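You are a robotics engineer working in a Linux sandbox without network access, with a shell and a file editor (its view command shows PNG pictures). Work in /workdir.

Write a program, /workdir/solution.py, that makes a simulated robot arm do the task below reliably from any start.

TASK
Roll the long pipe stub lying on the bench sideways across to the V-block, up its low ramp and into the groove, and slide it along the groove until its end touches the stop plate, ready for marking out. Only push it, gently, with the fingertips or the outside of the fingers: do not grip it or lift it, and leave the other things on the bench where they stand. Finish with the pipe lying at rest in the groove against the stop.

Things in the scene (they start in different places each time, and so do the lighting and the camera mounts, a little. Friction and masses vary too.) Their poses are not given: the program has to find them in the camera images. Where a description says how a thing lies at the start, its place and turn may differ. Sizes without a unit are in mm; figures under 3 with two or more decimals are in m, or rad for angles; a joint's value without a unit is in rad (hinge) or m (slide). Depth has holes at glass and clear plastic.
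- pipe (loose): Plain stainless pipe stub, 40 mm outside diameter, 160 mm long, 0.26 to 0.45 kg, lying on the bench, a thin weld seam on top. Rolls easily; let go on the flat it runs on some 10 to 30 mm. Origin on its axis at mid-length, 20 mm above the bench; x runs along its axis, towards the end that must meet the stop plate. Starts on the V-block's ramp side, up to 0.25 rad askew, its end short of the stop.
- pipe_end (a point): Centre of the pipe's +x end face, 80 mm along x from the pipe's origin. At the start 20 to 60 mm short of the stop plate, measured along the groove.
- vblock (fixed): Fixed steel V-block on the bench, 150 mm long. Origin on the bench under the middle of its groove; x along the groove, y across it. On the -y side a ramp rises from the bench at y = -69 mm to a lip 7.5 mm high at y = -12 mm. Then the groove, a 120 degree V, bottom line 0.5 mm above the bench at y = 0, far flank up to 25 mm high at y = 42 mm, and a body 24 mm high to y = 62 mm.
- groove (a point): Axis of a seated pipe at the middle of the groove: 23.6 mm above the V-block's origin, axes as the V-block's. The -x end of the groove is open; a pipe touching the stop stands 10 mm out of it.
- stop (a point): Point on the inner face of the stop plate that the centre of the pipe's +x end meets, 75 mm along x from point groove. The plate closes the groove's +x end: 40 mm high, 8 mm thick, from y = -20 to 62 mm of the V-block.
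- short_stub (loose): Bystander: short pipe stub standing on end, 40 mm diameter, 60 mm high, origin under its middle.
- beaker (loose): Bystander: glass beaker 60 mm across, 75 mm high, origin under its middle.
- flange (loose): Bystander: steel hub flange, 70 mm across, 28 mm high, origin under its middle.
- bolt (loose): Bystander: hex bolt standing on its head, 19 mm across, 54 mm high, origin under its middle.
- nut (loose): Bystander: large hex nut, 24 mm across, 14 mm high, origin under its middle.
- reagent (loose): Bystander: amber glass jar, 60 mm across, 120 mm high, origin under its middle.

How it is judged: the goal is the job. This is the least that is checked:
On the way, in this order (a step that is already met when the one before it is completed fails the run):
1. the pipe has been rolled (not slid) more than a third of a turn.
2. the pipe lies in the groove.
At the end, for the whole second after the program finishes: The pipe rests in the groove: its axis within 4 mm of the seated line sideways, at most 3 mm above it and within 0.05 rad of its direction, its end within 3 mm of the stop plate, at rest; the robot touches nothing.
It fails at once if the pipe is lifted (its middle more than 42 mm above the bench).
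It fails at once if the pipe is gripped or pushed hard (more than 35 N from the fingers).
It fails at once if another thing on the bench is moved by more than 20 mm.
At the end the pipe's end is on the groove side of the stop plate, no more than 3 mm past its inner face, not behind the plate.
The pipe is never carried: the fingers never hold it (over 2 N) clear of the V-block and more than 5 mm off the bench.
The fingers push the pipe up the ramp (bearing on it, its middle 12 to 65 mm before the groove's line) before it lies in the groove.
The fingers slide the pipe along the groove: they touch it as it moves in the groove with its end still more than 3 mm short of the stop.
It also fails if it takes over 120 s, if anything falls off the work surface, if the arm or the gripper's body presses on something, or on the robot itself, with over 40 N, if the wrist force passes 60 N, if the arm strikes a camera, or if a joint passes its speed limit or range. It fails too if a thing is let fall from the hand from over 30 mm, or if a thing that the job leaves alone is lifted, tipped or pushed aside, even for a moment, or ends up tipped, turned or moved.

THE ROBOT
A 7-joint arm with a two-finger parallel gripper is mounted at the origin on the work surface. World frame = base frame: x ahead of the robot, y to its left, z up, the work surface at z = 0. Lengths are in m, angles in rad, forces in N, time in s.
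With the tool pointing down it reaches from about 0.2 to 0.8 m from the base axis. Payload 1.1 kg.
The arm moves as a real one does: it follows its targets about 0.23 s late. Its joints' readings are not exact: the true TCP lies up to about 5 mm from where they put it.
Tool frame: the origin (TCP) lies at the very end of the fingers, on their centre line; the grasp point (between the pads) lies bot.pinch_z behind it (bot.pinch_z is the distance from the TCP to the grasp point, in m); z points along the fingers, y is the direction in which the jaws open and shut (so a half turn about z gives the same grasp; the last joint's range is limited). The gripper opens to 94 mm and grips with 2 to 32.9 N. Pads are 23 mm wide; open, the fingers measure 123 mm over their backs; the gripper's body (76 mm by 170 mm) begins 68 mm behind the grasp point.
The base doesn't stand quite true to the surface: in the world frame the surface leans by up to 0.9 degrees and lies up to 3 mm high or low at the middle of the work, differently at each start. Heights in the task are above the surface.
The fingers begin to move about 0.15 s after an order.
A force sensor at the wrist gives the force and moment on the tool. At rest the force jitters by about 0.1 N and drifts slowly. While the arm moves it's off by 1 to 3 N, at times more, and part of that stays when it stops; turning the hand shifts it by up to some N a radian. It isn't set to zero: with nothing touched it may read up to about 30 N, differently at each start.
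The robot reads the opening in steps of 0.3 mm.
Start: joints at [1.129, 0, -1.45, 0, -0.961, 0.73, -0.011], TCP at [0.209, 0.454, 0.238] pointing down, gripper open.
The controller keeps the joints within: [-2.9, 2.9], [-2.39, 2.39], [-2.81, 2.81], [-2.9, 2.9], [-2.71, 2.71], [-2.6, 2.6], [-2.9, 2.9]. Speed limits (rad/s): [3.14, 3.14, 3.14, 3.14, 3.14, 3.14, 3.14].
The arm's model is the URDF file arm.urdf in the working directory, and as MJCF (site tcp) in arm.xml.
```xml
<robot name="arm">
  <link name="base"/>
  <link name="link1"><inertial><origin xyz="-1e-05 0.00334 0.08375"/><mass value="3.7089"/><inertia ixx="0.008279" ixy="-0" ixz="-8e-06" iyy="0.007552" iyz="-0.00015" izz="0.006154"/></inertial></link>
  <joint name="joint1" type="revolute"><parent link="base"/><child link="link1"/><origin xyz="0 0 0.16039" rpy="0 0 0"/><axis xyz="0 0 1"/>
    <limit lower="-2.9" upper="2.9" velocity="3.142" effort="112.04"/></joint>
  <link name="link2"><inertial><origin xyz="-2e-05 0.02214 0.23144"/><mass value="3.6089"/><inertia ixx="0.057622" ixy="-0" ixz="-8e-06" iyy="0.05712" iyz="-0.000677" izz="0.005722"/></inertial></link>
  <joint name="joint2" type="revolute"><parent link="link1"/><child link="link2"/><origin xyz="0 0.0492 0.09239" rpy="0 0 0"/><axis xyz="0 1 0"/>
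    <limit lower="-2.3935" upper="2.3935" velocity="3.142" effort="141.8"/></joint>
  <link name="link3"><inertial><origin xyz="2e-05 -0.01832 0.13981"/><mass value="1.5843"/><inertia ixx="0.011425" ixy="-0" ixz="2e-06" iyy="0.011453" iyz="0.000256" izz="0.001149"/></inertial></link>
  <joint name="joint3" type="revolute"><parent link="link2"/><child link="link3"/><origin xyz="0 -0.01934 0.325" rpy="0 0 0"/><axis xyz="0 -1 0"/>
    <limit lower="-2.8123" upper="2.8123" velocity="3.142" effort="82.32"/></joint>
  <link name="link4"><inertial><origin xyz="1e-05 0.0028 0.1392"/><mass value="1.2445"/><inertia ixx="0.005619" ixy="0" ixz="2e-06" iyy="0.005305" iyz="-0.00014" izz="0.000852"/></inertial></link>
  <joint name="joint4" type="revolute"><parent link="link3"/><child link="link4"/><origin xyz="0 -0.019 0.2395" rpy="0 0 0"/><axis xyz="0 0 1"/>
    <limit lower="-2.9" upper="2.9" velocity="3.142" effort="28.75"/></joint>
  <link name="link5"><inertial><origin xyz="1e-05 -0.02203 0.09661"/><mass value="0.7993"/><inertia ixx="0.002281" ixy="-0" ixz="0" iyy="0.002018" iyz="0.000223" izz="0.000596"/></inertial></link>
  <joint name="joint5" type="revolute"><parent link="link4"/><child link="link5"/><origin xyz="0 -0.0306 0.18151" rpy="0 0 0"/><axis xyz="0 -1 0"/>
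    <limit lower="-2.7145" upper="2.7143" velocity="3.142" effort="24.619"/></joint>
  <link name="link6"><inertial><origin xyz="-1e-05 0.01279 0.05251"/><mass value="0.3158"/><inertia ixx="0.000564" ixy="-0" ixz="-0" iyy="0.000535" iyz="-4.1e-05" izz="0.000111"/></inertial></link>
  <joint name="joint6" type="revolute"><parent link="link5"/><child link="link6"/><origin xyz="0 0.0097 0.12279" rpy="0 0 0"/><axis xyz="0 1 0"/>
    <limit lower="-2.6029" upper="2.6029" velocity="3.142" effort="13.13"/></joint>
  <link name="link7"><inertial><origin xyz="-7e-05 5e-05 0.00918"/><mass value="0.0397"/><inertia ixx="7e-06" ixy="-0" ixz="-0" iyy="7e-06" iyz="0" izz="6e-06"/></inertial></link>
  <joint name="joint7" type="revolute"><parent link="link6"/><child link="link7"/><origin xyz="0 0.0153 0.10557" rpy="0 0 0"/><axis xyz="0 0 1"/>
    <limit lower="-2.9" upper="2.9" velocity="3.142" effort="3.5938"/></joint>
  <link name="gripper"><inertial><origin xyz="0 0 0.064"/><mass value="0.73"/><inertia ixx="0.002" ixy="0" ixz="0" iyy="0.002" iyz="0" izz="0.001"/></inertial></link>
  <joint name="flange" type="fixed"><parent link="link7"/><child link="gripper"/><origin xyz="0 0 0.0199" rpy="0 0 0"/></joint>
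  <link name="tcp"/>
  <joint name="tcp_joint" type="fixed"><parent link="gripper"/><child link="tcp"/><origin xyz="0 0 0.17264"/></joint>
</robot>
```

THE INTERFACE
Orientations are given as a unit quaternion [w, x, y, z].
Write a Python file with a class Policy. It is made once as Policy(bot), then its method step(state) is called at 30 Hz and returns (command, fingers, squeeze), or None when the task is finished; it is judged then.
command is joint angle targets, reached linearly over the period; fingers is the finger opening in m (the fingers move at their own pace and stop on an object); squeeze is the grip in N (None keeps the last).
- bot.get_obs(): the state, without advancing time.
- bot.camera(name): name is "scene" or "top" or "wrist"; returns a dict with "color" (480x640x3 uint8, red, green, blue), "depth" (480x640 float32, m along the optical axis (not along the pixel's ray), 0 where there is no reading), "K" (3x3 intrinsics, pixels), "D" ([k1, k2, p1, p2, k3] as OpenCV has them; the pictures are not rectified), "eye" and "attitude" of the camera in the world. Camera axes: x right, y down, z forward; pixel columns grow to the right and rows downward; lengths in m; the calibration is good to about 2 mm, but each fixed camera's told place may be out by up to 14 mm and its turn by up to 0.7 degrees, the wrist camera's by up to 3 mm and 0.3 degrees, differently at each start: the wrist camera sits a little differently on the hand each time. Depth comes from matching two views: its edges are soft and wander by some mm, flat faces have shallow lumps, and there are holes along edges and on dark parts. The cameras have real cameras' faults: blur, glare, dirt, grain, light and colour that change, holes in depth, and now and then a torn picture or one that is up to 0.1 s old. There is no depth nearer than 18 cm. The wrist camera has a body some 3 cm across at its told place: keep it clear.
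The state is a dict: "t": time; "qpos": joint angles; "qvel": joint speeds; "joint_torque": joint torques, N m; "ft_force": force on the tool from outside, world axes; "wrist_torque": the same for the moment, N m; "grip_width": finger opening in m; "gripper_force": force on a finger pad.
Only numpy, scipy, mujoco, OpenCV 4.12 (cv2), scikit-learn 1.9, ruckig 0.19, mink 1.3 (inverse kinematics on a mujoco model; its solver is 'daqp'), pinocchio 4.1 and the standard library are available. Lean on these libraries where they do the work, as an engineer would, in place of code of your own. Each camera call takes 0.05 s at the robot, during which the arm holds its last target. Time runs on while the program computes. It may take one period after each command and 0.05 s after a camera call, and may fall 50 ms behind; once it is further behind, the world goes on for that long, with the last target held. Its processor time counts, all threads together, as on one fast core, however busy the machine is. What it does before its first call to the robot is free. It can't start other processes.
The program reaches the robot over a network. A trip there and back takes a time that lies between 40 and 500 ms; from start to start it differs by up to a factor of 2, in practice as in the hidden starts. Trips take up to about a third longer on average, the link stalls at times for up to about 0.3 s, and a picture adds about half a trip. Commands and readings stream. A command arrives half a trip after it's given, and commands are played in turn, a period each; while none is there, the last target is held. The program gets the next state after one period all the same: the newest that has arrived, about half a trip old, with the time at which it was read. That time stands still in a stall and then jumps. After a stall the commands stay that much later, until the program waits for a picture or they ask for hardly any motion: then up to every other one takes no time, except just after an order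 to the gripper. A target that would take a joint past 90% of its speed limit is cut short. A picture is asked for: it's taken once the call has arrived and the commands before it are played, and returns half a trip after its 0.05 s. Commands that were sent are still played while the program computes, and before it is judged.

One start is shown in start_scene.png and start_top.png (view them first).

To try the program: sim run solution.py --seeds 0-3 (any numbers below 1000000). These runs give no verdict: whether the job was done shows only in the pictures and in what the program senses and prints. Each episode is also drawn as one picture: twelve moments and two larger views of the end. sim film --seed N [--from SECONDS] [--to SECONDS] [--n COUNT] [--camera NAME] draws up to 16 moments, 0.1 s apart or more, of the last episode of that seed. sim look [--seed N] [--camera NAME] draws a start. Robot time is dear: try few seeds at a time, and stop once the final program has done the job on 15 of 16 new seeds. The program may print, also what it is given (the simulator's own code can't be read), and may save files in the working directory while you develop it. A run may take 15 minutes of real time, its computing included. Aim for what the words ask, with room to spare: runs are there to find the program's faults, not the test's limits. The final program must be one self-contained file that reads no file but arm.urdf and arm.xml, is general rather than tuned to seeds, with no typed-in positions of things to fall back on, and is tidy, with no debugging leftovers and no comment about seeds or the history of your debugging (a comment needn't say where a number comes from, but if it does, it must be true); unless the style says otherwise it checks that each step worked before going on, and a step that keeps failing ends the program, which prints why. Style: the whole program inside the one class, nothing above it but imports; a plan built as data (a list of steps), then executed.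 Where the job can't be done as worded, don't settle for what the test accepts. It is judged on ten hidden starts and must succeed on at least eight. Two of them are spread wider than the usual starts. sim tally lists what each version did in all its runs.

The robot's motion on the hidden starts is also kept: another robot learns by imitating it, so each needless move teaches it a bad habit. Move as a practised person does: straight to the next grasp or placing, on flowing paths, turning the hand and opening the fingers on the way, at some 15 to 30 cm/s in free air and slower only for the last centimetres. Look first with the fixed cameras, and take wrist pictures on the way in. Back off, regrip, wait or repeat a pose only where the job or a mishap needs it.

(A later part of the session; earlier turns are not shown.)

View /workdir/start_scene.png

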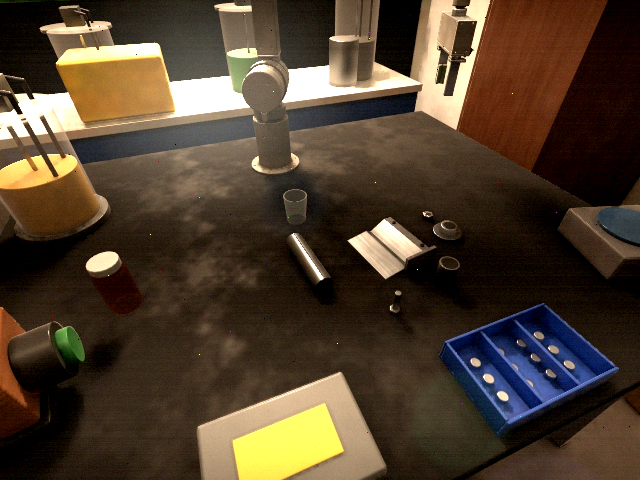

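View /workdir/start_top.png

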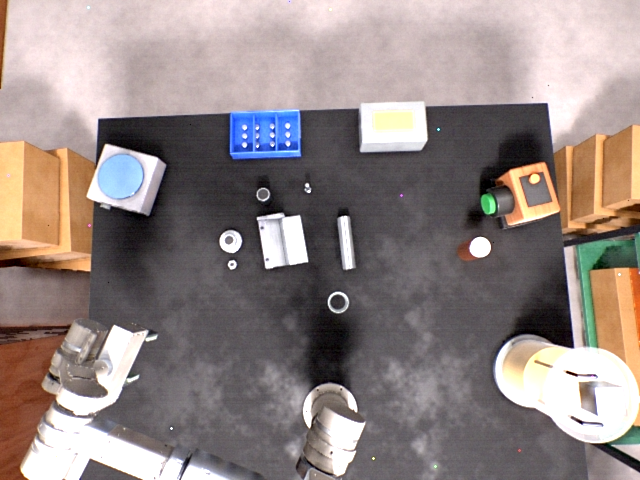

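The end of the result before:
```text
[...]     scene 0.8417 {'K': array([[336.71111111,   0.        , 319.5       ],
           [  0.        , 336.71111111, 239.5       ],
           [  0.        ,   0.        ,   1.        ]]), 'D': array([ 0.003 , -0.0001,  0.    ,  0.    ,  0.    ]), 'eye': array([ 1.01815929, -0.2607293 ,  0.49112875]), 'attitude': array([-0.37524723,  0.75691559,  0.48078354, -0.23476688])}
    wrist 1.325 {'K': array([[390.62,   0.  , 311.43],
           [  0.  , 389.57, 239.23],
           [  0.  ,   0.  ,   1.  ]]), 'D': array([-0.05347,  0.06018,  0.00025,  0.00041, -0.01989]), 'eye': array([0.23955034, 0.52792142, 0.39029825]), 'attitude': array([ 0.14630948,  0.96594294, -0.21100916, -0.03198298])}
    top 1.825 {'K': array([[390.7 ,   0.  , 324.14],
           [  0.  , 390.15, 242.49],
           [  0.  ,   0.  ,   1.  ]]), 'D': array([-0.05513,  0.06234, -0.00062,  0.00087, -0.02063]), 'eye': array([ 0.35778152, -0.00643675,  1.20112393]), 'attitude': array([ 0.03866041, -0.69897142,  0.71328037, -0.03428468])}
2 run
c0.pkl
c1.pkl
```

```bash
cd /workdir; cat > u.py <<'E'
import numpy as np, cv2, pickle, mujoco
from scipy.spatial.transform import Rotation as Rot
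np.set_printoptions(precision=4,suppress=True,linewidth=150)
def R(q): return Rot.from_quat(q,scalar_first=True).as_matrix()
def cloud(c):
    u,v=np.meshgrid(np.arange(640.),np.arange(480.))
    n=cv2.undistortPoints(np.stack([u,v],-1).reshape(-1,1,2),c['K'],c['D']).reshape(480,640,2)
    P=np.dstack([n,np.ones((480,640))])*c['depth'][...,None]
    return P@R(c['attitude']).T+c['eye']
def hm(c,lo=-.02,hi=.06):
    P=cloud(c); im=cv2.applyColorMap(np.clip((P[...,2]-lo)/(hi-lo)*255,0,255).astype('u1'),cv2.COLORMAP_TURBO); im[c['depth']==0]=0; return im
E
python -c "
from u import *
rows=[]
for i in (0,1):
    d=pickle.load(open(f'data/c{i}.pkl','rb'))
    t=d['top'][0]; s=d['scene'][0]
    z=lambda im:cv2.resize(im[130:340,200:480],(640,480),interpolation=cv2.INTER_NEAREST)
    rows.append(np.hstack([z(hm(t)),hm(s),d['wrist'][0]['color'][...,::-1]]))
cv2.imwrite('m.png',np.vstack(rows))
m=mujoco.MjModel.from_xml_path('arm.xml');D=mujoco.MjData(m);D.qpos[:]=d['obs']['qpos'];mujoco.mj_forward(m,D)
T=D.site_xmat[0].reshape(3,3);w=d['wrist'][0];print(D.site_xpos,T,T.T@(w['eye']-D.site_xpos[0]),T.T@R(w['attitude']),sep='\n')
"
```

View /workdir/m.png

```text
[[0.2086 0.454  0.2377]]
[[-0.4177 -0.9086 -0.0008]
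 [-0.9086  0.4177 -0.0015]
 [ 0.0017  0.0001 -1.    ]]
[-0.0799  0.0028 -0.1527]
[[-0.0007  0.9556  0.2945]
 [-1.     -0.0007 -0.0003]
 [-0.0001 -0.2945  0.9556]]
```

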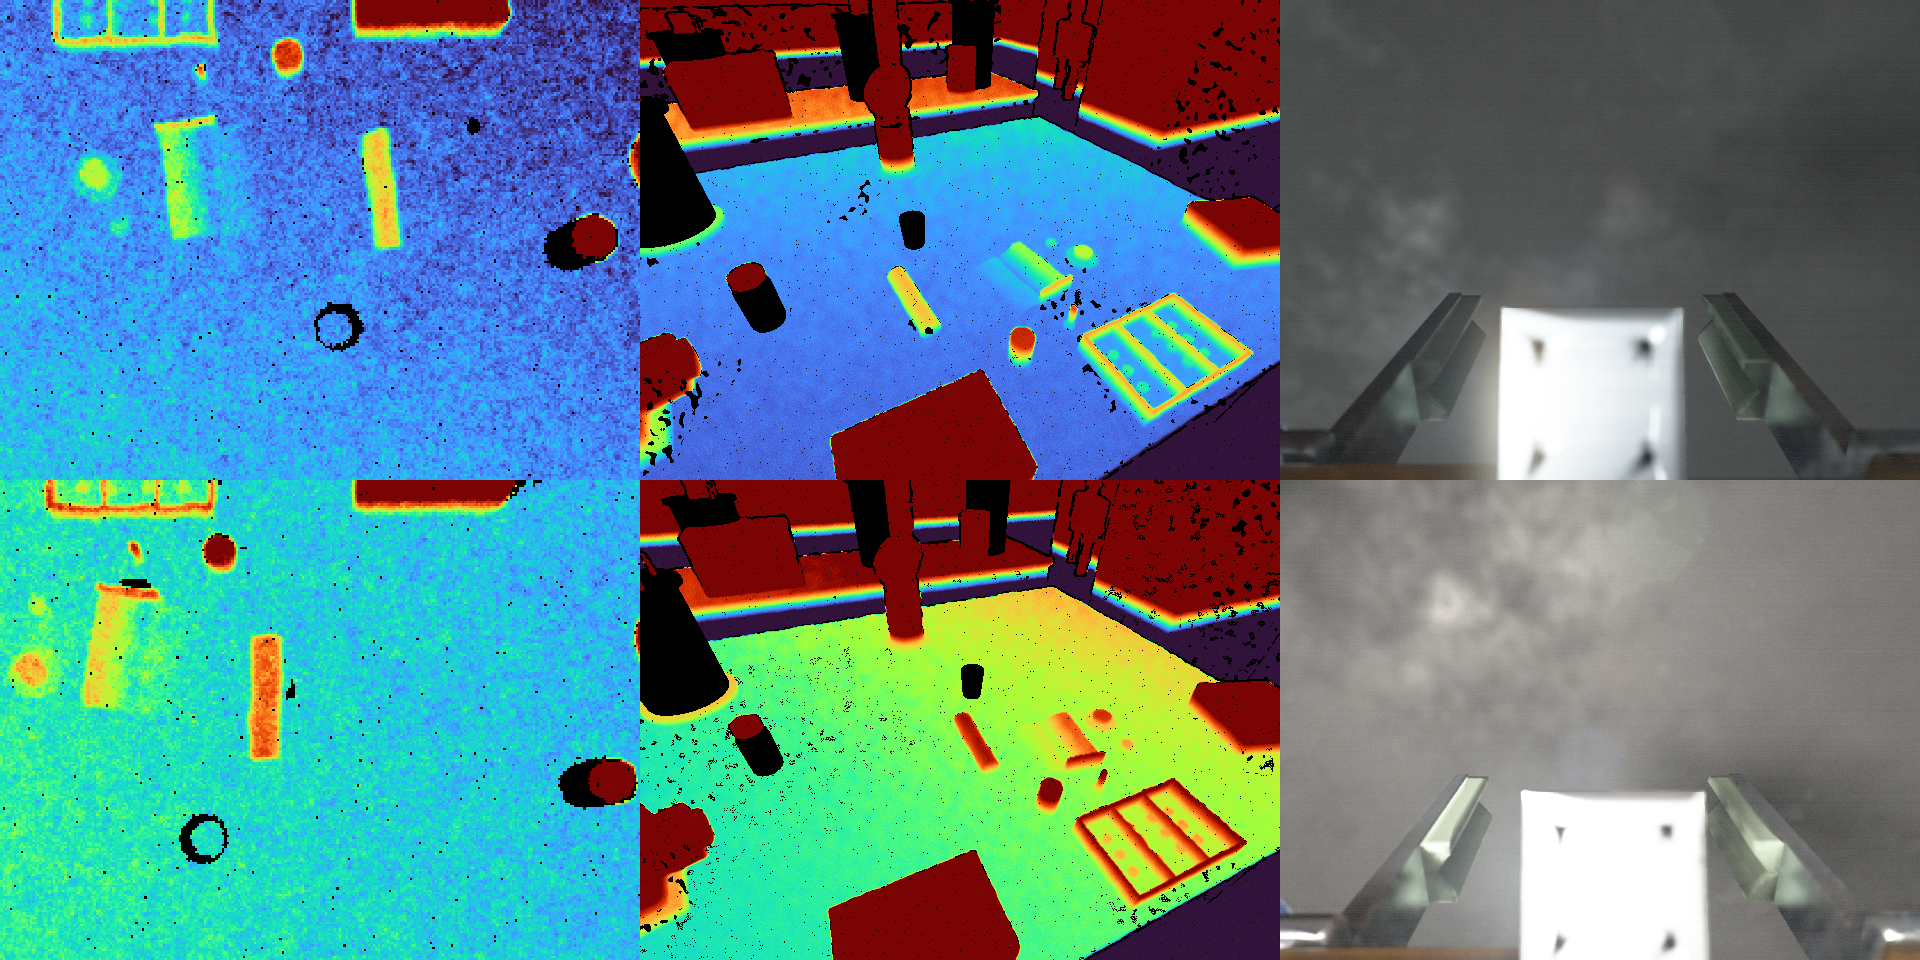

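```bash
cd /workdir; cat > base.py <<'E'
import cv2
import mink
import mujoco
import numpy as np
from scipy.ndimage import gaussian_filter, map_coordinates, uniform_filter1d
from scipy.optimize import least_squares
from scipy.spatial.transform import Rotation


class Policy:
    DT = 1 / 30
    RADIUS = 0.020
    HALF = 0.080
    STOP_X = 0.075
    PROFILE_Y = (-0.069, -0.012, 0.0, 0.042, 0.043, 0.062)
    PROFILE_Z = (0.0, 0.0075, 0.0005, 0.025, 0.024, 0.024)

    def __init__(self, bot):
        self.bot = bot
        model = mujoco.MjModel.from_xml_path("arm.xml")
        self.arm = mink.Configuration(model)
        self.sensed = mink.Configuration(model)
        self.reach = mink.FrameTask("tcp", "site", 1.0, 0.5)
        self.posture = mink.PostureTask(model, 0.003)
        self.limits = [mink.ConfigurationLimit(model)]
        self.state = bot.get_obs()
        self.arm.update(self.state["qpos"])
        self.posture.set_target(self.state["qpos"])
        start = self.arm.get_transform_frame_to_world("tcp", "site").as_matrix()
        self.home = Rotation.from_matrix(start[:3, :3])
        self.pose = np.r_[start[:3, 3], 0, 0, 0, self.state["grip_width"]]
        self.script = self.execute()

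    def step(self, state):
        self.state = state
        return next(self.script, None)

    def cloud(self, name, stride=1):
        shot = self.bot.camera(name)
        depth = shot["depth"][::stride, ::stride]
        v, u = np.nonzero(depth > 0)
        rays = cv2.undistortPoints(np.c_[u, v].astype(np.float32)[:, None] * stride, shot["K"], shot["D"])[:, 0]
        local = np.c_[rays, np.ones(len(rays))] * depth[v, u, None]
        return local @ Rotation.from_quat(shot["attitude"], scalar_first=True).as_matrix().T + shot["eye"]

    @staticmethod
    def frame(x, y, yaw):
        c, s = np.cos(yaw), np.sin(yaw)
        return np.array([[c, -s, 0, x], [s, c, 0, y], [0, 0, 1, 0], [0, 0, 0, 1]])

    @staticmethod
    def within(frame, points):
        return (points - frame[:3, 3]) @ frame[:3, :3]

    def fit_bench(self, points):
        points = points[np.abs(points[:, 2]) < 0.06]
        points = points[::max(1, len(points) // 6000)]
        terms = np.c_[points[:, :2], np.ones(len(points))]
        plane = np.array([0, 0, np.median(points[:, 2])])
        for band in (0.02, 0.012, 0.008, 0.005, 0.004, 0.003, 0.003):
            near = np.abs(terms @ plane - points[:, 2]) < band
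            plane = np.linalg.lstsq(terms[near], points[near, 2], rcond=None)[0]
        bench = np.eye(4)
        bench[:3, :3] = Rotation.align_vectors([[-plane[0], -plane[1], 1]], [[0, 0, 1]])[0].as_matrix()
        bench[2, 3] = plane[2]
        return bench

    def block_height(self, x, y):
        body = np.interp(y, self.PROFILE_Y, self.PROFILE_Z, 0, 0) * (np.abs(x) <= self.STOP_X)
        plate = (x > self.STOP_X) & (x <= self.STOP_X + 0.008) & (y > -0.020) & (y < 0.062)
        return np.where(plate, 0.040, body)

    def pipe_height(self, x, y):
        inside = (np.abs(x) <= self.HALF) & (np.abs(y) < self.RADIUS)
        return inside * (self.RADIUS + np.sqrt(np.maximum(self.RADIUS ** 2 - y ** 2, 0)))

    def search(self, points, shape, margin, yaws):
        cell = 0.004
        low = points[:, :2].min(0)
        index = np.rint((points[:, :2] - low) / cell).astype(int)
        size = index.max(0) + 1
        flat = np.ravel_multi_index(index.T, size)
        count = np.bincount(flat, minlength=size.prod()).reshape(size)
        total = np.bincount(flat, np.clip(points[:, 2], -0.01, 0.06), size.prod()).reshape(size)
        weight = gaussian_filter(count.astype(float), 0.7)
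        heights = (gaussian_filter(total, 0.7) / np.maximum(weight, 1e-3)).astype(np.float32)
        n = 30
        gx, gy = np.mgrid[-n:n + 1, -n:n + 1] * cell
        best = (-np.inf,)
        for yaw in yaws:
            x, y = np.cos(yaw) * gx + np.sin(yaw) * gy, np.cos(yaw) * gy - np.sin(yaw) * gx
            mask = ((np.abs(x) < margin[0]) & (np.abs(y) < margin[1])).astype(np.float32)
            model = gaussian_filter(shape(x, y), 0.8).astype(np.float32) * mask
            misfit = cv2.filter2D(heights ** 2, -1, mask) - 2 * cv2.filter2D(heights, -1, model)
            score = -misfit / np.sum(model ** 2)
            at = np.unravel_index(score.argmax(), score.shape)
            if score[at] > best[0]:
                best = (score[at], np.r_[low + np.array(at) * cell, yaw])
        return best

    def refine(self, points, shape, margin, guess, blur):
        cell, n = 0.001, 130
        model = gaussian_filter(shape(*(np.mgrid[-n:n + 1, -n:n + 1] * cell + 1e-6)), blur / cell)
        local = self.within(self.frame(*guess), points)
        points = points[(np.abs(local[:, :2]) < margin).all(1)]
        points = points[::max(1, len(points) // 4000)]
        def misfit(p):
            local = self.within(self.frame(*p), points)
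            return local[:, 2] - map_coordinates(model, local[:, :2].T / cell + n, order=1)
        fit = least_squares(misfit, guess, loss="soft_l1", f_scale=0.002, x_scale=[1, 1, 15], max_nfev=25)
        return fit.x, np.mean(np.abs(fit.fun)), len(points)

    def hand(self, frame, xyz, yaw=0.0, lean=0.0, opening=0.0):
        down = Rotation.from_matrix([[0, -1, 0], [-1, 0, 0], [0, 0, -1]])
        turn = Rotation.from_matrix(frame[:3, :3]) * Rotation.from_euler("ZX", [yaw, lean]) * down
        return np.r_[frame[:3, :3] @ xyz + frame[:3, 3], (turn * self.home.inv()).as_rotvec(), opening]

    def command(self, pose):
        self.pose = pose
        turn = Rotation.from_rotvec(pose[3:6]) * self.home
        self.reach.set_target(mink.SE3(np.r_[turn.as_quat(scalar_first=True), pose[:3]]))
        for _ in range(2):
            speed = mink.solve_ik(self.arm, [self.reach, self.posture], self.DT, "daqp", 1e-4, limits=self.limits)
            self.arm.integrate_inplace(speed, self.DT)
        return self.arm.q.copy(), float(pose[6]), None

    def glide(self, *legs, blend=7):
        poses = np.array([self.pose] + [p for p, _ in legs])
        change = np.diff(poses, axis=0)
        spans = np.maximum(np.linalg.norm(change[:, :3], axis=1) / [s for _, s in legs], np.linalg.norm(change[:, 3:6], axis=1) / 1.0)
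        times = np.r_[0, np.cumsum(spans + 1e-6)]
        ticks = np.arange(-blend, times[-1] / self.DT + blend + 1) * self.DT
        path = np.column_stack([np.interp(ticks, times, column) for column in poses.T])
        for _ in range(2):
            path = uniform_filter1d(path, blend, axis=0, mode="nearest")
        for pose in path[2:-1]:
            yield self.command(pose)

    def hold(self, seconds):
        for _ in range(round(seconds / self.DT)):
            yield self.command(self.pose)

    def survey(self, name='top'):
        pts = self.cloud(name)
        r = np.hypot(pts[:, 0], pts[:, 1])
        pts = pts[(r > 0.15) & (r < 0.85) & (pts[:,0]>0.1)& (pts[:, 2] > -0.06) & (pts[:, 2] < 0.15)]
        bench = self.fit_bench(pts)
        pts = self.within(bench, pts)
        s, b = self.search(pts, self.block_height, (0.1, 0.085), np.arange(-np.pi, np.pi, 0.1))
        b, e, n = self.refine(pts, self.block_height, (0.1, 0.085), b, 0.003)
        print('block', s, b, e, n)
        self.block = bench @ self.frame(*b)
        pts = self.within(self.frame(*b), pts)
        pts = pts[(np.abs(pts[:,0]) < 0.25) & (pts[:,1] < -0.05) & (pts[:,1] > -0.45)]
        s, p = self.search(pts, self.pipe_height, (0.1, 0.04), np.arange(-0.6, 0.61, 0.06))
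        p, e, n = self.refine(pts, self.pipe_height, (0.1, 0.04), p, 0.003)
        print('pipe', s, p, e, n)
        self.pipe = p

    def closeup(self):
        pts = self.cloud('wrist', 2)
        pts = pts[pts[:,2]<0.07]
        bench = self.fit_bench(pts)
        pts = self.within(bench, pts)
        g = np.linalg.inv(bench) @ self.block
        b = np.array([g[0,3], g[1,3], np.arctan2(g[1,0], g[0,0])])
        b, e, n = self.refine(pts, self.block_height, (0.11, 0.095), b, 0.006)
        b, e, n = self.refine(pts, self.block_height, (0.1, 0.085), b, 0.0015)
        print('block', b, e, n, bench[2])
        self.block = bench @ self.frame(*b)
        pts = self.within(self.frame(*b), pts)
        p, e, n = self.refine(pts, self.pipe_height, (0.1, 0.04), self.pipe, 0.004)
        p, e, n = self.refine(pts, self.pipe_height, (0.1, 0.04), p, 0.0015)
        print('pipe', p, e, n)
        self.pipe = p
E
cat > rec.py <<'E'
import pickle, time, os, numpy as np
np.set_printoptions(precision=4,suppress=True,linewidth=150)
class Bot:
    def __init__(s,b): s.b=b; s.shots=[]; s.pinch_z=b.pinch_z; s.n=0
    def get_obs(s): return s.b.get_obs()
    def camera(s,n):
        c=s.b.camera(n); s.shots.append((n,s.n,c)); return c
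def wrap(P,tag):
    class W(P):
        def __init__(s,bot):
            s.rb=Bot(bot); s.log=[]; super().__init__(s.rb)
        def step(s,st):
            try: r=super().step(st)
            except Exception:
                import traceback; print(traceback.format_exc()); r=None
            s.log.append((st,r,s.pose.copy(),getattr(s,'block',None))); s.rb.n+=1
            if r is None:
                f='/workdir/data/%s_%d.pkl'%(tag,int(abs(s.log[0][0]['ft_force'][0])*1e4)); print(f)
                pickle.dump(dict(shots=s.rb.shots,log=s.log),open(f,'wb'))
            return r
    return W
E
python -c "
from u import *
import base,time
for i in (0,1):
  d=pickle.load(open(f'data/c{i}.pkl','rb'))
  class B:
    def get_obs(s): return d['obs']
    def camera(s,n): return d[n][0]
  base.Policy.execute=lambda s:None
  p=base.Policy(B()); t=time.time(); p.survey(); print(time.time()-t); p.survey('scene')
"
```

```text
block 0.9247769 [0.5915 0.1002 0.125 ] 0.002893928599482335 3350
pipe 0.9679551 [-0.0473 -0.2283 -0.027 ] 0.003071986422455187 1579
1.160271167755127
block 0.8332004 [0.6043 0.0792 0.1339] 0.0021871407048027177 5200
pipe 0.93743557 [-0.0491 -0.227  -0.0476] 0.0033369543059294862 3314
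block 0.89707935 [ 0.6101  0.1735 -0.1616] 0.003046165250956903 3441
pipe 0.9687966 [-0.0329 -0.1799  0.1259] 0.0029534690384961848 1654
1.0073354244232178
block 0.8239643 [ 0.596   0.1687 -0.1545] 0.0025786820336998603 4741
pipe 0.9265333 [-0.0333 -0.178   0.1159] 0.0044188671984633845 2374
```

```bash
cd /workdir; cat > e1.py <<'E'
import sys; sys.path.insert(0,'/workdir')
import numpy as np, base, rec
class P(base.Policy):
    def execute(s):
        s.survey()
        x,y,a=s.pipe
        yield from s.glide((s.hand(s.block,[-0.02,y/2-0.03,0.22],opening=.08),0.25))
        yield from s.hold(0.3)
        s.closeup()
        x,y,a=s.pipe
        H=lambda xx,yy,z,**k: s.hand(s.block,[xx,yy,z],opening=.08,**k)
        yield from s.glide((H(x,y-0.06,0.07),0.25),(H(x,y-0.058,0.012),0.12))
        yield from s.hold(.5); s.bot.camera('wrist')
        for yy in np.linspace(y-0.058,-0.03,5)[1:]:
            yield from s.glide((H(x,yy,0.012 if yy<-0.05 else 0.015),0.05))
            yield from s.hold(.5); s.bot.camera('wrist')
        yield from s.glide((H(x,-0.06,0.03),0.1),(H(x,-0.06,0.16),0.2))
        yield from s.hold(.5); s.bot.camera('wrist')
Policy=rec.wrap(P,'e1')
E
sim run e1.py --seeds 5
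```

```text
seed 5: ran (21.64 s, 0.24 s of it while the program computed)
  peaks (forces smoothed over 0.04 s; joint_speed as a share of its limit): {'wrist_N': 15.62, 'joint_speed': 0.23}
  printed:
    block 0.9389937 [ 0.5969  0.083  -0.0523] 0.002945059192417773 3417
    pipe 0.9657305 [-0.0656 -0.2321 -0.2597] 0.0032002324021257523 1627
    block [ 0.5956  0.0873 -0.063 ] 0.001038984960073395 7639 [-0.0011  0.0157  0.9999 -0.0036]
    pipe [-0.0602 -0.2346 -0.2895] 0.004945854016090935 1674
    /workdir/data/e1_9670.pkl
seed 5 drawn, picture: /workdir/pics/film_3_5.png
1 run
```

```bash
cd /workdir; cat > show.py <<'E'
import sys
from u import *
d=pickle.load(open(sys.argv[1],'rb'))
ims=[]
for n,k,c in d['shots']:
    if n=='wrist':
        ims.append(c['color'][...,::-1])
        if len(ims)==1 or '-d' in sys.argv: ims.append(hm(c))
while len(ims)%3: ims.append(ims[0]*0)
cv2.imwrite('m.png',np.vstack([np.hstack(ims[i:i+3]) for i in range(0,len(ims),3)]))
m=mujoco.MjModel.from_xml_path('arm.xml');D=mujoco.MjData(m)
f0=d['log'][0][0]['ft_force']; B=d['log'][-1][3]
st_=int(sys.argv[2])
for i,(st,r,pose,b) in enumerate(d['log']):
    if i%st_: continue
    D.qpos[:]=st['qpos'];mujoco.mj_kinematics(m,D)
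    L=lambda p:np.round((p-B[:3,3])@B[:3,:3]*1e3,1)
    print(i,'%.2f'%st['t'],L(pose[:3]),L(D.site_xpos[0]),np.round((st['ft_force']-f0)@B[:3,:3],1),'%.1f %.1f'%(st['grip_width']*1e3,st['gripper_force']))
E
python show.py data/e1_9670.pkl 6
```

View /workdir/m.png

View /workdir/pics/film_3_5.png

```text
0 0.00 [-409.7  345.1  234.4] [-409.9  345.3  234.4] [0. 0. 0.] 94.1 0.0
6 0.76 [-401.   334.1  234. ] [-409.9  345.2  234.4] [-0.2 -0.2  0.1] 94.1 0.0
12 0.93 [-373.6  299.6  232.7] [-409.9  345.2  234.4] [-0.2  0.  -0. ] 94.1 0.0
18 1.15 [-342.6  260.4  231.2] [-407.9  343.7  234.1] [-0.3  0.4  0.8] 94.1 0.0
24 1.36 [-311.5  221.3  229.8] [-389.7  320.5  233.2] [ 0.1  0.2 -0.7] 93.1 0.0
30 1.55 [-280.4  182.1  228.3] [-362.7  287.4  232.4] [ 0.4  0.3 -0.3] 92.1 0.0
36 1.75 [-249.4  142.9  226.9] [-332.7  250.2  231.2] [-0.5 -0.7  1.4] 91.2 0.0
42 1.95 [-218.3  103.8  225.4] [-301.6  211.5  229.8] [-0.4 -0.2  0.4] 89.9 0.0
48 2.16 [-187.3   64.6  223.9] [-268.9  170.6  228.2] [0.5 0.  0.6] 88.9 0.0
54 2.35 [-156.2   25.5  222.5] [-239.3  132.5  227.2] [-1.1  0.  -0. ] 87.6 0.0
60 2.55 [-125.2  -13.7  221. ] [-212.    91.5  225.3] [ 0.1 -0.4 -0.1] 86.7 0.0
66 2.75 [-94.1 -52.8 219.6] [-181.8   53.4  222.5] [-0.1 -0.1 -0.2] 85.7 0.0
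72 2.96 [-63.  -92.  218.1] [-150.4   13.9  221.2] [ 1.1 -0.4  0.2] 84.4 0.0
78 3.16 [ -33.2 -129.7  216.7] [-119.6  -24.7  220. ] [ 0.2 -1.9  0.9] 83.5 0.0
84 3.35 [ -18.  -148.8  216. ] [-89.9 -61.9 218.8] [0.5 0.2 0.7] 82.2 0.0
90 3.54 [ -17.  -150.1  216. ] [-60.3 -99.  217.6] [ 0.5 -0.7 -0.2] 81.2 0.0
96 3.68 [ -17.  -150.1  216. ] [ -40.8 -123.9  216.5] [ 0.5  0.2 -0.2] 80.6 0.0
102 4.46 [ -19.  -156.6  209.3] [ -17.2 -149.9  216. ] [-0.2  0.1  0.1] 79.9 0.0
108 4.64 [ -27.3 -184.5  181.2] [ -17.1 -150.   216. ] [-0.1 -0.4 -0.1] 79.9 0.0
114 4.86 [ -37.6 -218.9  146.4] [ -16.5 -152.3  216. ] [-0.4  0.7  0.8] 79.9 0.0
120 5.05 [ -47.9 -253.3  111.7] [ -20.3 -167.   198.7] [-0.5  1.  -0.3] 79.9 0.0
126 5.25 [ -57.1 -283.9   78.1] [ -30.  -195.2  167.8] [-0.1  0.4  0.4] 79.9 0.0
132 5.45 [ -60.2 -293.7   50.8] [ -39.1 -228.6  139. ] [-0.1  0.1 -1.3] 79.9 0.0
138 5.66 [ -60.2 -293.1   27.3] [ -49.2 -263.6  104.3] [-0.7 -0.8 -0.6] 79.9 0.0
144 5.85 [ -60.2 -292.6   13.4] [ -56.8 -285.5   72.2] [ 0.7 -1.1  1.4] 79.9 0.0
150 6.04 [ -60.2 -292.6   12. ] [ -59.4 -292.1   46.1] [ 1.  -1.  -0.3] 79.9 0.0
156 6.26 [ -60.2 -292.6   12. ] [ -60.3 -292.6   23.1] [-0.1 -0.1 -0.6] 79.9 0.0
162 6.44 [ -60.2 -292.6   12. ] [ -60.4 -292.7   14.6] [ 0.3  0.  -0.3] 79.9 0.0
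168 7.11 [ -60.2 -291.4   12. ] [ -60.3 -292.8   12. ] [-0.1 -0.3 -0.2] 79.9 0.0
174 7.33 [ -60.2 -284.2   12. ] [ -60.2 -292.5   12. ] [ 0.  -0.4 -0.1] 79.9 0.0
180 7.53 [ -60.2 -274.3   12. ] [ -60.3 -292.4   11.9] [ 0.2 -0.4 -0.1] 79.9 0.0
186 7.74 [ -60.2 -264.3   12. ] [ -61.4 -291.4   10.4] [-0.3 -0.4 -0.2] 79.9 0.0
192 7.93 [ -60.2 -254.3   12. ] [ -61.6 -282.4    8.2] [ 0.4 -0.4 -0.5] 79.9 0.0
198 8.13 [ -60.2 -244.3   12. ] [ -59.2 -272.2   11.2] [ 0.1 -0.6  0.6] 79.9 0.3
204 8.33 [ -60.2 -234.4   12. ] [ -59.9 -261.3   11.7] [ 0.  -0.2  0.5] 79.9 0.1
210 8.54 [ -60.2 -227.8   12. ] [ -60.  -250.9   12. ] [0.  0.1 0.3] 79.9 0.2
216 8.73 [ -60.2 -226.9   12. ] [ -60.1 -241.4   12. ] [ 0.5 -0.8  0.1] 79.9 0.2
222 8.93 [ -60.2 -226.9   12. ] [ -60.3 -232.4   11.9] [-0.1 -0.4  0.4] 79.9 0.0
228 9.12 [ -60.2 -226.9   12. ] [ -60.3 -228.    11.9] [0.  0.2 0.3] 79.9 0.0
234 9.78 [ -60.2 -226.3   12. ] [ -60.2 -226.8   12. ] [ 0.2 -0.5  0.3] 79.9 0.1
240 10.01 [ -60.2 -220.1   12. ] [ -60.2 -226.8   12. ] [ 0.1 -0.5  0.1] 79.9 0.1
246 10.20 [ -60.2 -210.3   12. ] [ -60.2 -226.7   12. ] [ 0.2 -0.6  0.1] 79.9 0.1
252 10.40 [ -60.2 -200.3   12. ] [ -59.8 -224.1   12.2] [-0.4 -1.6  0.9] 79.9 0.6
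258 10.58 [ -60.2 -190.3   12. ] [ -60.3 -217.2   12. ] [ 0.1 -1.1  0.3] 79.9 0.2
264 10.81 [ -60.2 -180.3   12. ] [ -60.3 -206.5   12. ] [ 0.3 -0.3  0. ] 79.9 0.2
270 11.01 [ -60.2 -170.3   12. ] [ -60.2 -196.7   12. ] [-0.1 -0.8  0.3] 79.9 0.2
276 11.20 [ -60.2 -162.8   12. ] [ -60.2 -187.2   12. ] [ 0.2 -0.6  0.3] 79.9 0.2
282 11.40 [ -60.2 -161.3   12. ] [ -60.3 -177.2   12. ] [-0.2 -0.3 -0.1] 79.9 0.2
288 11.60 [ -60.2 -161.3   12. ] [ -60.3 -167.9   12. ] [-0.4  0.2  0.3] 79.9 0.1
294 11.80 [ -60.2 -161.3   12. ] [ -60.3 -162.7   11.9] [-0.6 -0.7  0. ] 79.9 0.0
300 12.47 [ -60.2 -161.    12. ] [ -60.3 -161.4   12. ] [ 0.1 -0.3 -0.1] 79.9 0.1
306 12.67 [ -60.2 -156.    12. ] [ -60.3 -161.4   12. ] [-0.4 -0.8  0.1] 79.9 0.1
312 12.84 [ -60.2 -146.3   12. ] [ -60.3 -161.4   12. ] [-0.3 -0.5 -0.2] 79.9 0.1
318 13.05 [ -60.2 -136.3   12. ] [ -60.1 -159.7   12.2] [-0.2 -1.4  0.7] 79.9 0.6
324 13.27 [ -60.2 -126.3   12. ] [ -60.1 -152.3   12. ] [-0.5 -0.7 -0.2] 79.9 0.2
330 13.46 [ -60.2 -116.3   12. ] [ -60.4 -143.4   11.9] [-0.  -0.6  0.6] 79.9 0.2
336 13.68 [ -60.2 -106.3   12. ] [ -60.2 -132.7   12. ] [-0.3 -0.9  0.1] 79.9 0.1
342 13.88 [-60.2 -97.9  12. ] [ -60.2 -122.9   12. ] [-0.3 -1.5  0.4] 79.9 0.3
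348 14.07 [-60.2 -95.7  12. ] [ -60.1 -113.8   12.2] [-0.3 -3.2  1.6] 79.9 1.3
354 14.27 [-60.2 -95.6  12. ] [ -60.3 -104.2   12.1] [ 0.1 -3.2  2. ] 79.9 1.4
360 14.47 [-60.2 -95.6  12. ] [-60.6 -97.5  12. ] [ 0.  -3.5  2.3] 79.9 1.5
366 15.14 [-60.2 -95.5  12. ] [-60.7 -95.6  12. ] [-0.2 -3.9  3.1] 79.9 1.7
372 15.26 [-60.2 -91.6  12.2] [-60.7 -95.6  12. ] [-0.4 -3.9  3.1] 79.9 1.7
378 15.55 [-60.2 -82.3  12.6] [-60.7 -95.5  12. ] [-0.1 -3.6  3. ] 79.9 1.6
384 15.73 [-60.2 -72.3  13.1] [-60.3 -95.   12.3] [-1.1 -3.8  2.9] 79.9 1.7
390 15.94 [-60.2 -62.3  13.5] [-59.4 -90.6  13.2] [-0.4 -5.3  3.9] 79.9 2.4
396 16.14 [-60.2 -52.4  14. ] [-58.3 -83.5  14.9] [ -1.4 -10.3   9.3] 79.9 5.0
402 16.35 [-60.2 -42.4  14.4] [-58.  -73.3  16. ] [-1.  -9.8  9. ] 79.9 4.7
408 16.55 [-60.2 -33.4  14.8] [-57.8 -63.5  16.6] [-0.3 -9.3  7.4] 79.9 4.4
414 16.74 [-60.2 -30.1  15. ] [-58.2 -54.1  16.9] [ -1.6 -11.9  11.3] 79.9 6.0
420 16.94 [-60.2 -30.   15. ] [-59.3 -43.4  16.2] [-0.3  0.2 -0. ] 79.9 0.0
426 17.15 [-60.2 -30.   15. ] [-60.7 -34.4  14.9] [ 1.3 -3.6  1.5] 79.9 1.5
432 17.32 [-60.2 -30.1  15. ] [-61.3 -30.1  14.6] [-0.4 -0.1  0.3] 79.9 0.0
438 18.04 [-60.2 -35.1  17.6] [-61.2 -29.7  14.8] [-0.9 -1.7 -0.8] 79.9 0.7
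444 18.23 [-60.2 -50.3  26.5] [-61.  -29.7  14.9] [-1.3 -1.8 -0.9] 79.9 0.7
450 18.43 [-60.2 -59.4  50.7] [-61.  -29.7  14.9] [-1.  -2.1 -0.5] 79.9 0.8
456 18.62 [-60.2 -60.   89.6] [-59.9 -35.   16.9] [-0.7  0.2 -0.4] 79.9 0.0
462 18.84 [-60.2 -60.  129.3] [-60.6 -51.2  33.1] [-0.  -0.1 -0.5] 79.9 0.0
468 19.03 [-60.2 -60.  156.1] [-59.7 -58.3  63. ] [-0.   0.4 -0.4] 79.9 0.0
474 19.23 [-60.2 -60.  160. ] [-59.3 -59.5 101.4] [ 0.7 -0.3 -0.2] 79.9 0.0
480 19.43 [-60.2 -60.  160. ] [-59.1 -59.7 135.8] [ 0.1 -0.7  1.1] 79.9 0.0
486 19.62 [-60.2 -60.  160. ] [-59.6 -59.8 154.6] [-0.   0.5 -0.3] 79.9 0.0
```

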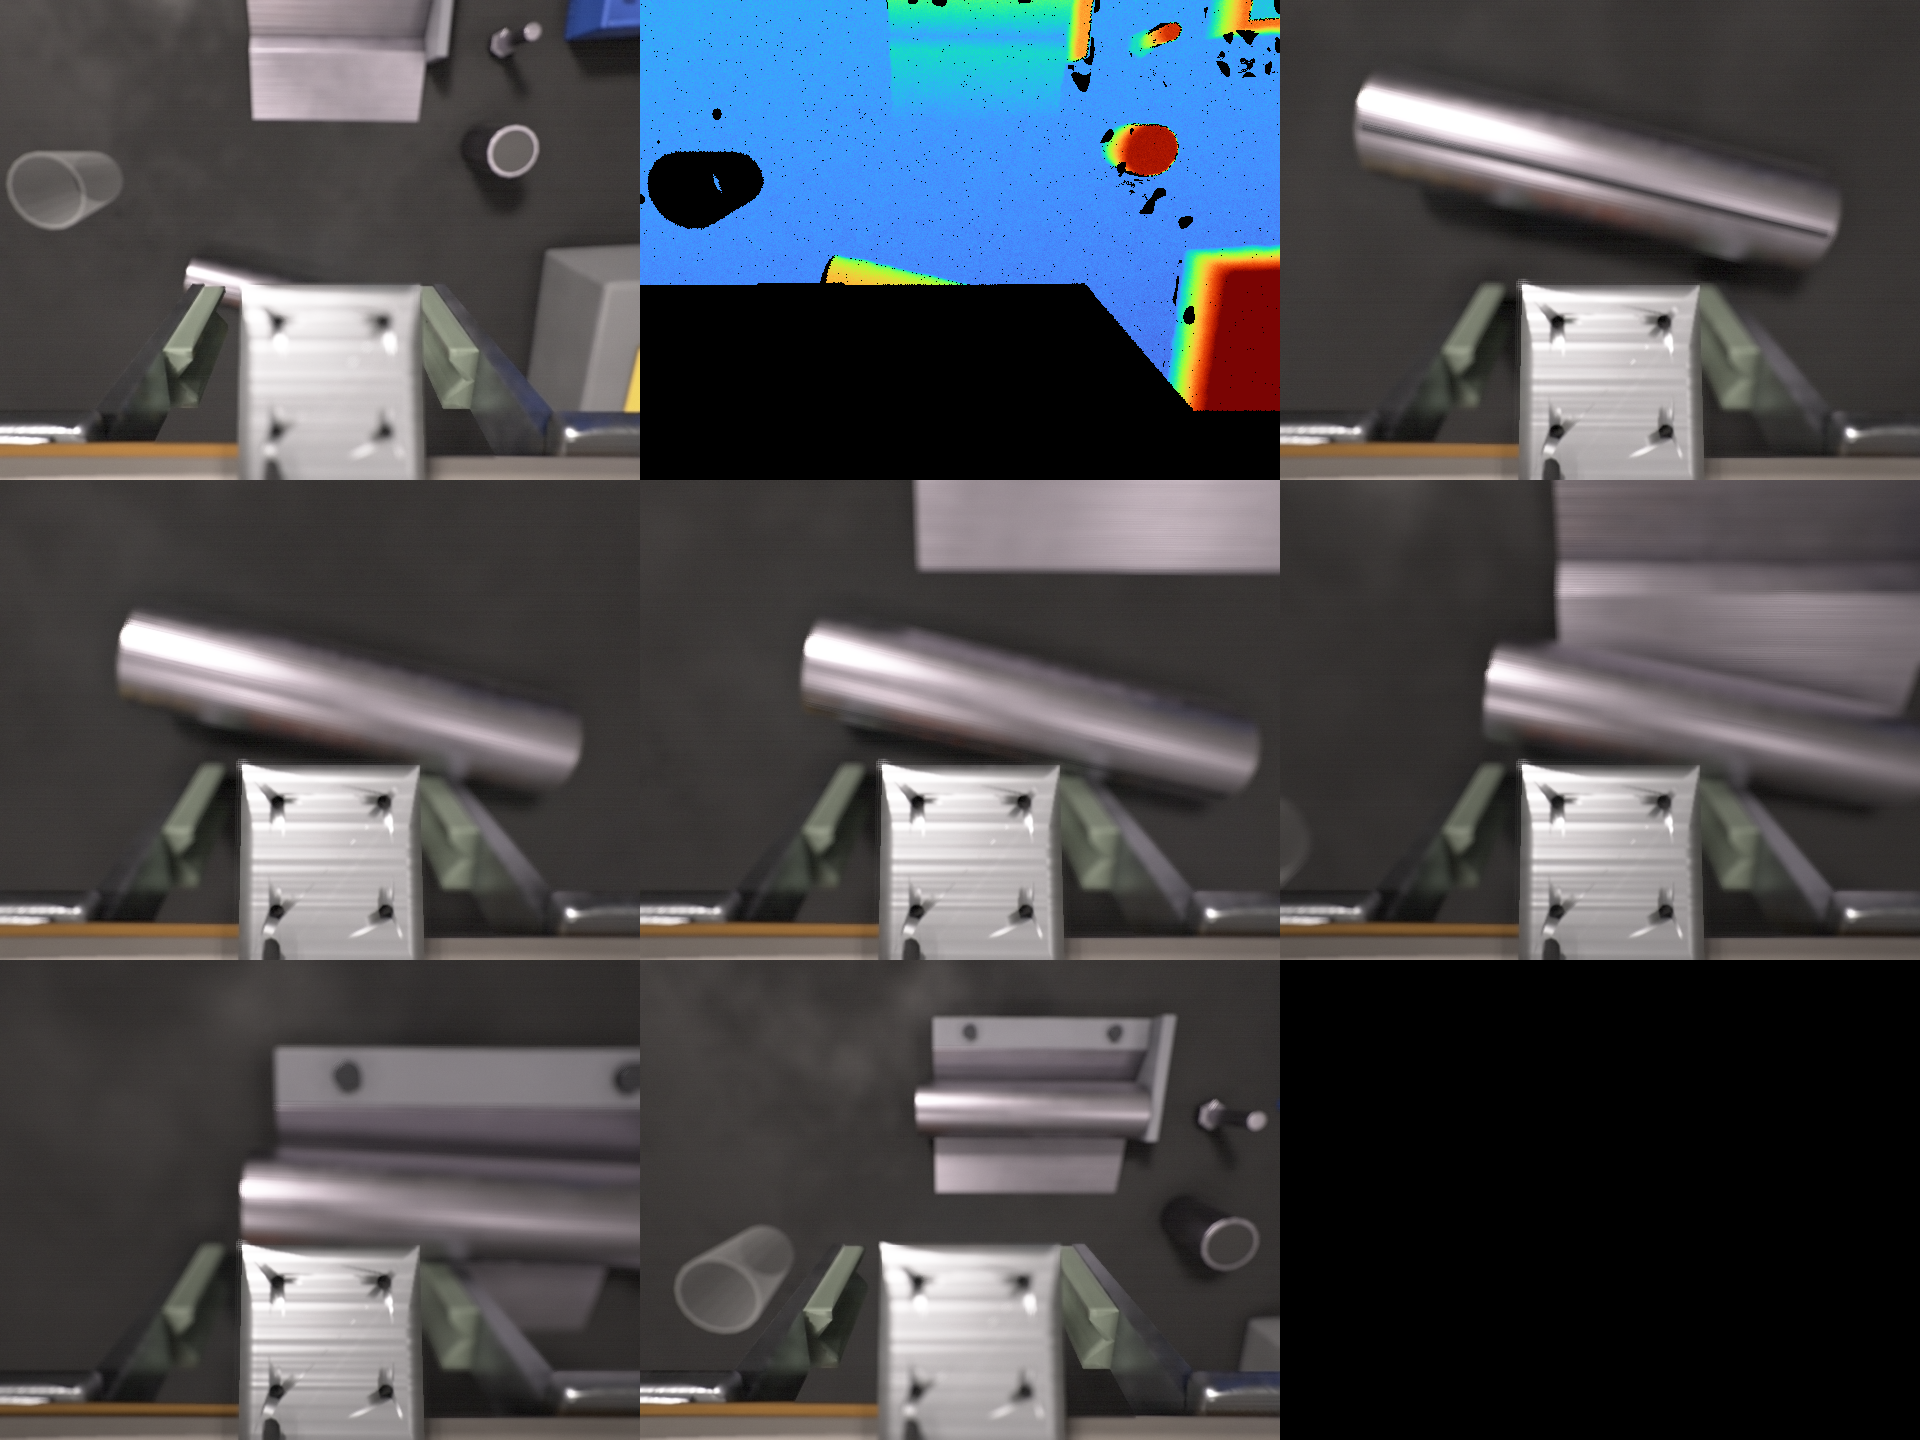

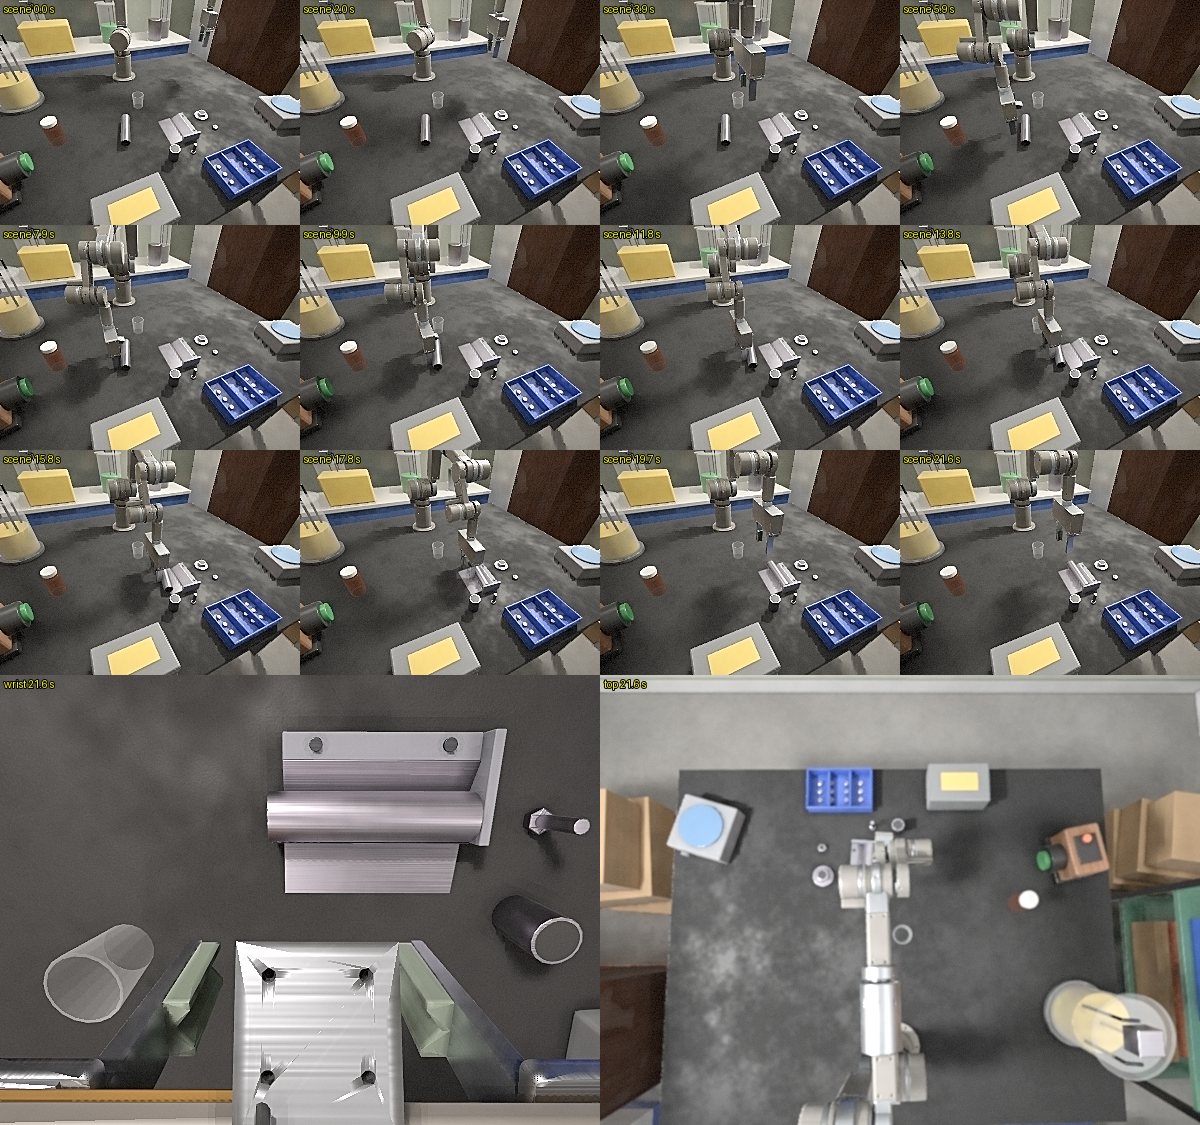

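```bash
cd /workdir; cat > e2.py <<'E'
import sys; sys.path.insert(0,'/workdir')
import numpy as np, base, rec
class P(base.Policy):
    def execute(s):
        s.survey()
        x,y,a=s.pipe
        yield from s.glide((s.hand(s.block,[x,y-0.04,0.20],lean=0.2,opening=.094),0.25))
        yield from s.hold(0.3)
        s.closeup()
        x,y,a=s.pipe
        def H(yy,z,lean):
            # yy: pipe axis y; face tangent to pipe
            ty=yy-(0.0315+ (z-0.02)*np.sin(lean))/np.cos(lean)
            return s.hand(s.block,[x,ty,z],lean=lean,opening=.094)
        L=-0.42; k=abs(np.tan(a))*0.055
        yield from s.glide((H(y-k-0.02,0.06,L),0.25),(H(y-k-0.012,0.016,L),0.12))
        yield from s.hold(.5); s.bot.camera('wrist')
        yield from s.glide((H(y+0.085*abs(a)+0.005,0.016,L),0.03))
        yield from s.hold(.5); s.bot.camera('wrist')
        yield from s.glide((H(y+0.085*abs(a)+0.035,0.011,0.3),0.06),(H(-0.072,0.011,0.3),0.06),(H(-0.012,0.017,0.3),0.05),(H(-0.004,0.016,0.3),0.03))
        yield from s.hold(.5); s.bot.camera('wrist')
        yield from s.glide((H(-0.02,0.03,.3),0.1),(s.hand(s.block,[-0.1,-0.06,0.1],opening=0),0.2))
        yield from s.hold(.5); s.bot.camera('wrist')
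        yield from s.glide((s.hand(s.block,[x-0.11,0,0.07],opening=0),0.2),(s.hand(s.block,[x-0.11,0,0.015],opening=0),0.1))
        yield from s.hold(.5); s.bot.camera('wrist')
        yield from s.glide((s.hand(s.block,[-0.108,0,0.015],opening=0),0.04))
        yield from s.hold(.7); f0=s.state['ft_force']
        for xx in np.arange(-0.108,-0.085,0.0001):
            yield s.command(s.hand(s.block,[xx,0,0.015],opening=0))
            if (s.state['ft_force']-f0)@s.block[:3,0]<-7: break
        yield from s.hold(.7); s.bot.camera('wrist')
        yield from s.glide((s.hand(s.block,[-0.115,0,0.02],opening=0),0.05),(s.hand(s.block,[-0.1,-0.02,0.1],opening=0),0.2))
        yield from s.hold(.5); s.bot.camera('wrist')
Policy=rec.wrap(P,'e2')
E
sim run e2.py --seeds 5
```

```text
seed 5: ran (29.94 s, 0.29 s of it while the program computed)
  peaks (forces smoothed over 0.04 s; joint_speed as a share of its limit): {'wrist_N': 29.39, 'joint_speed': 0.35}
  printed:
    block 0.9389937 [ 0.5969  0.083  -0.0523] 0.002945059192417773 3417
    pipe 0.9657305 [-0.0656 -0.2321 -0.2597] 0.0032002324021257523 1627
    block [ 0.5967  0.0873 -0.0741] 0.0006647100531947707 2411 [-0.0023  0.0157  0.9999 -0.0024]
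    pipe [-0.0567 -0.2323 -0.2183] 0.0008397666546023279 4452
    /workdir/data/e2_9670.pkl
seed 5 drawn, picture: /workdir/pics/film_4_5.png
1 run
```

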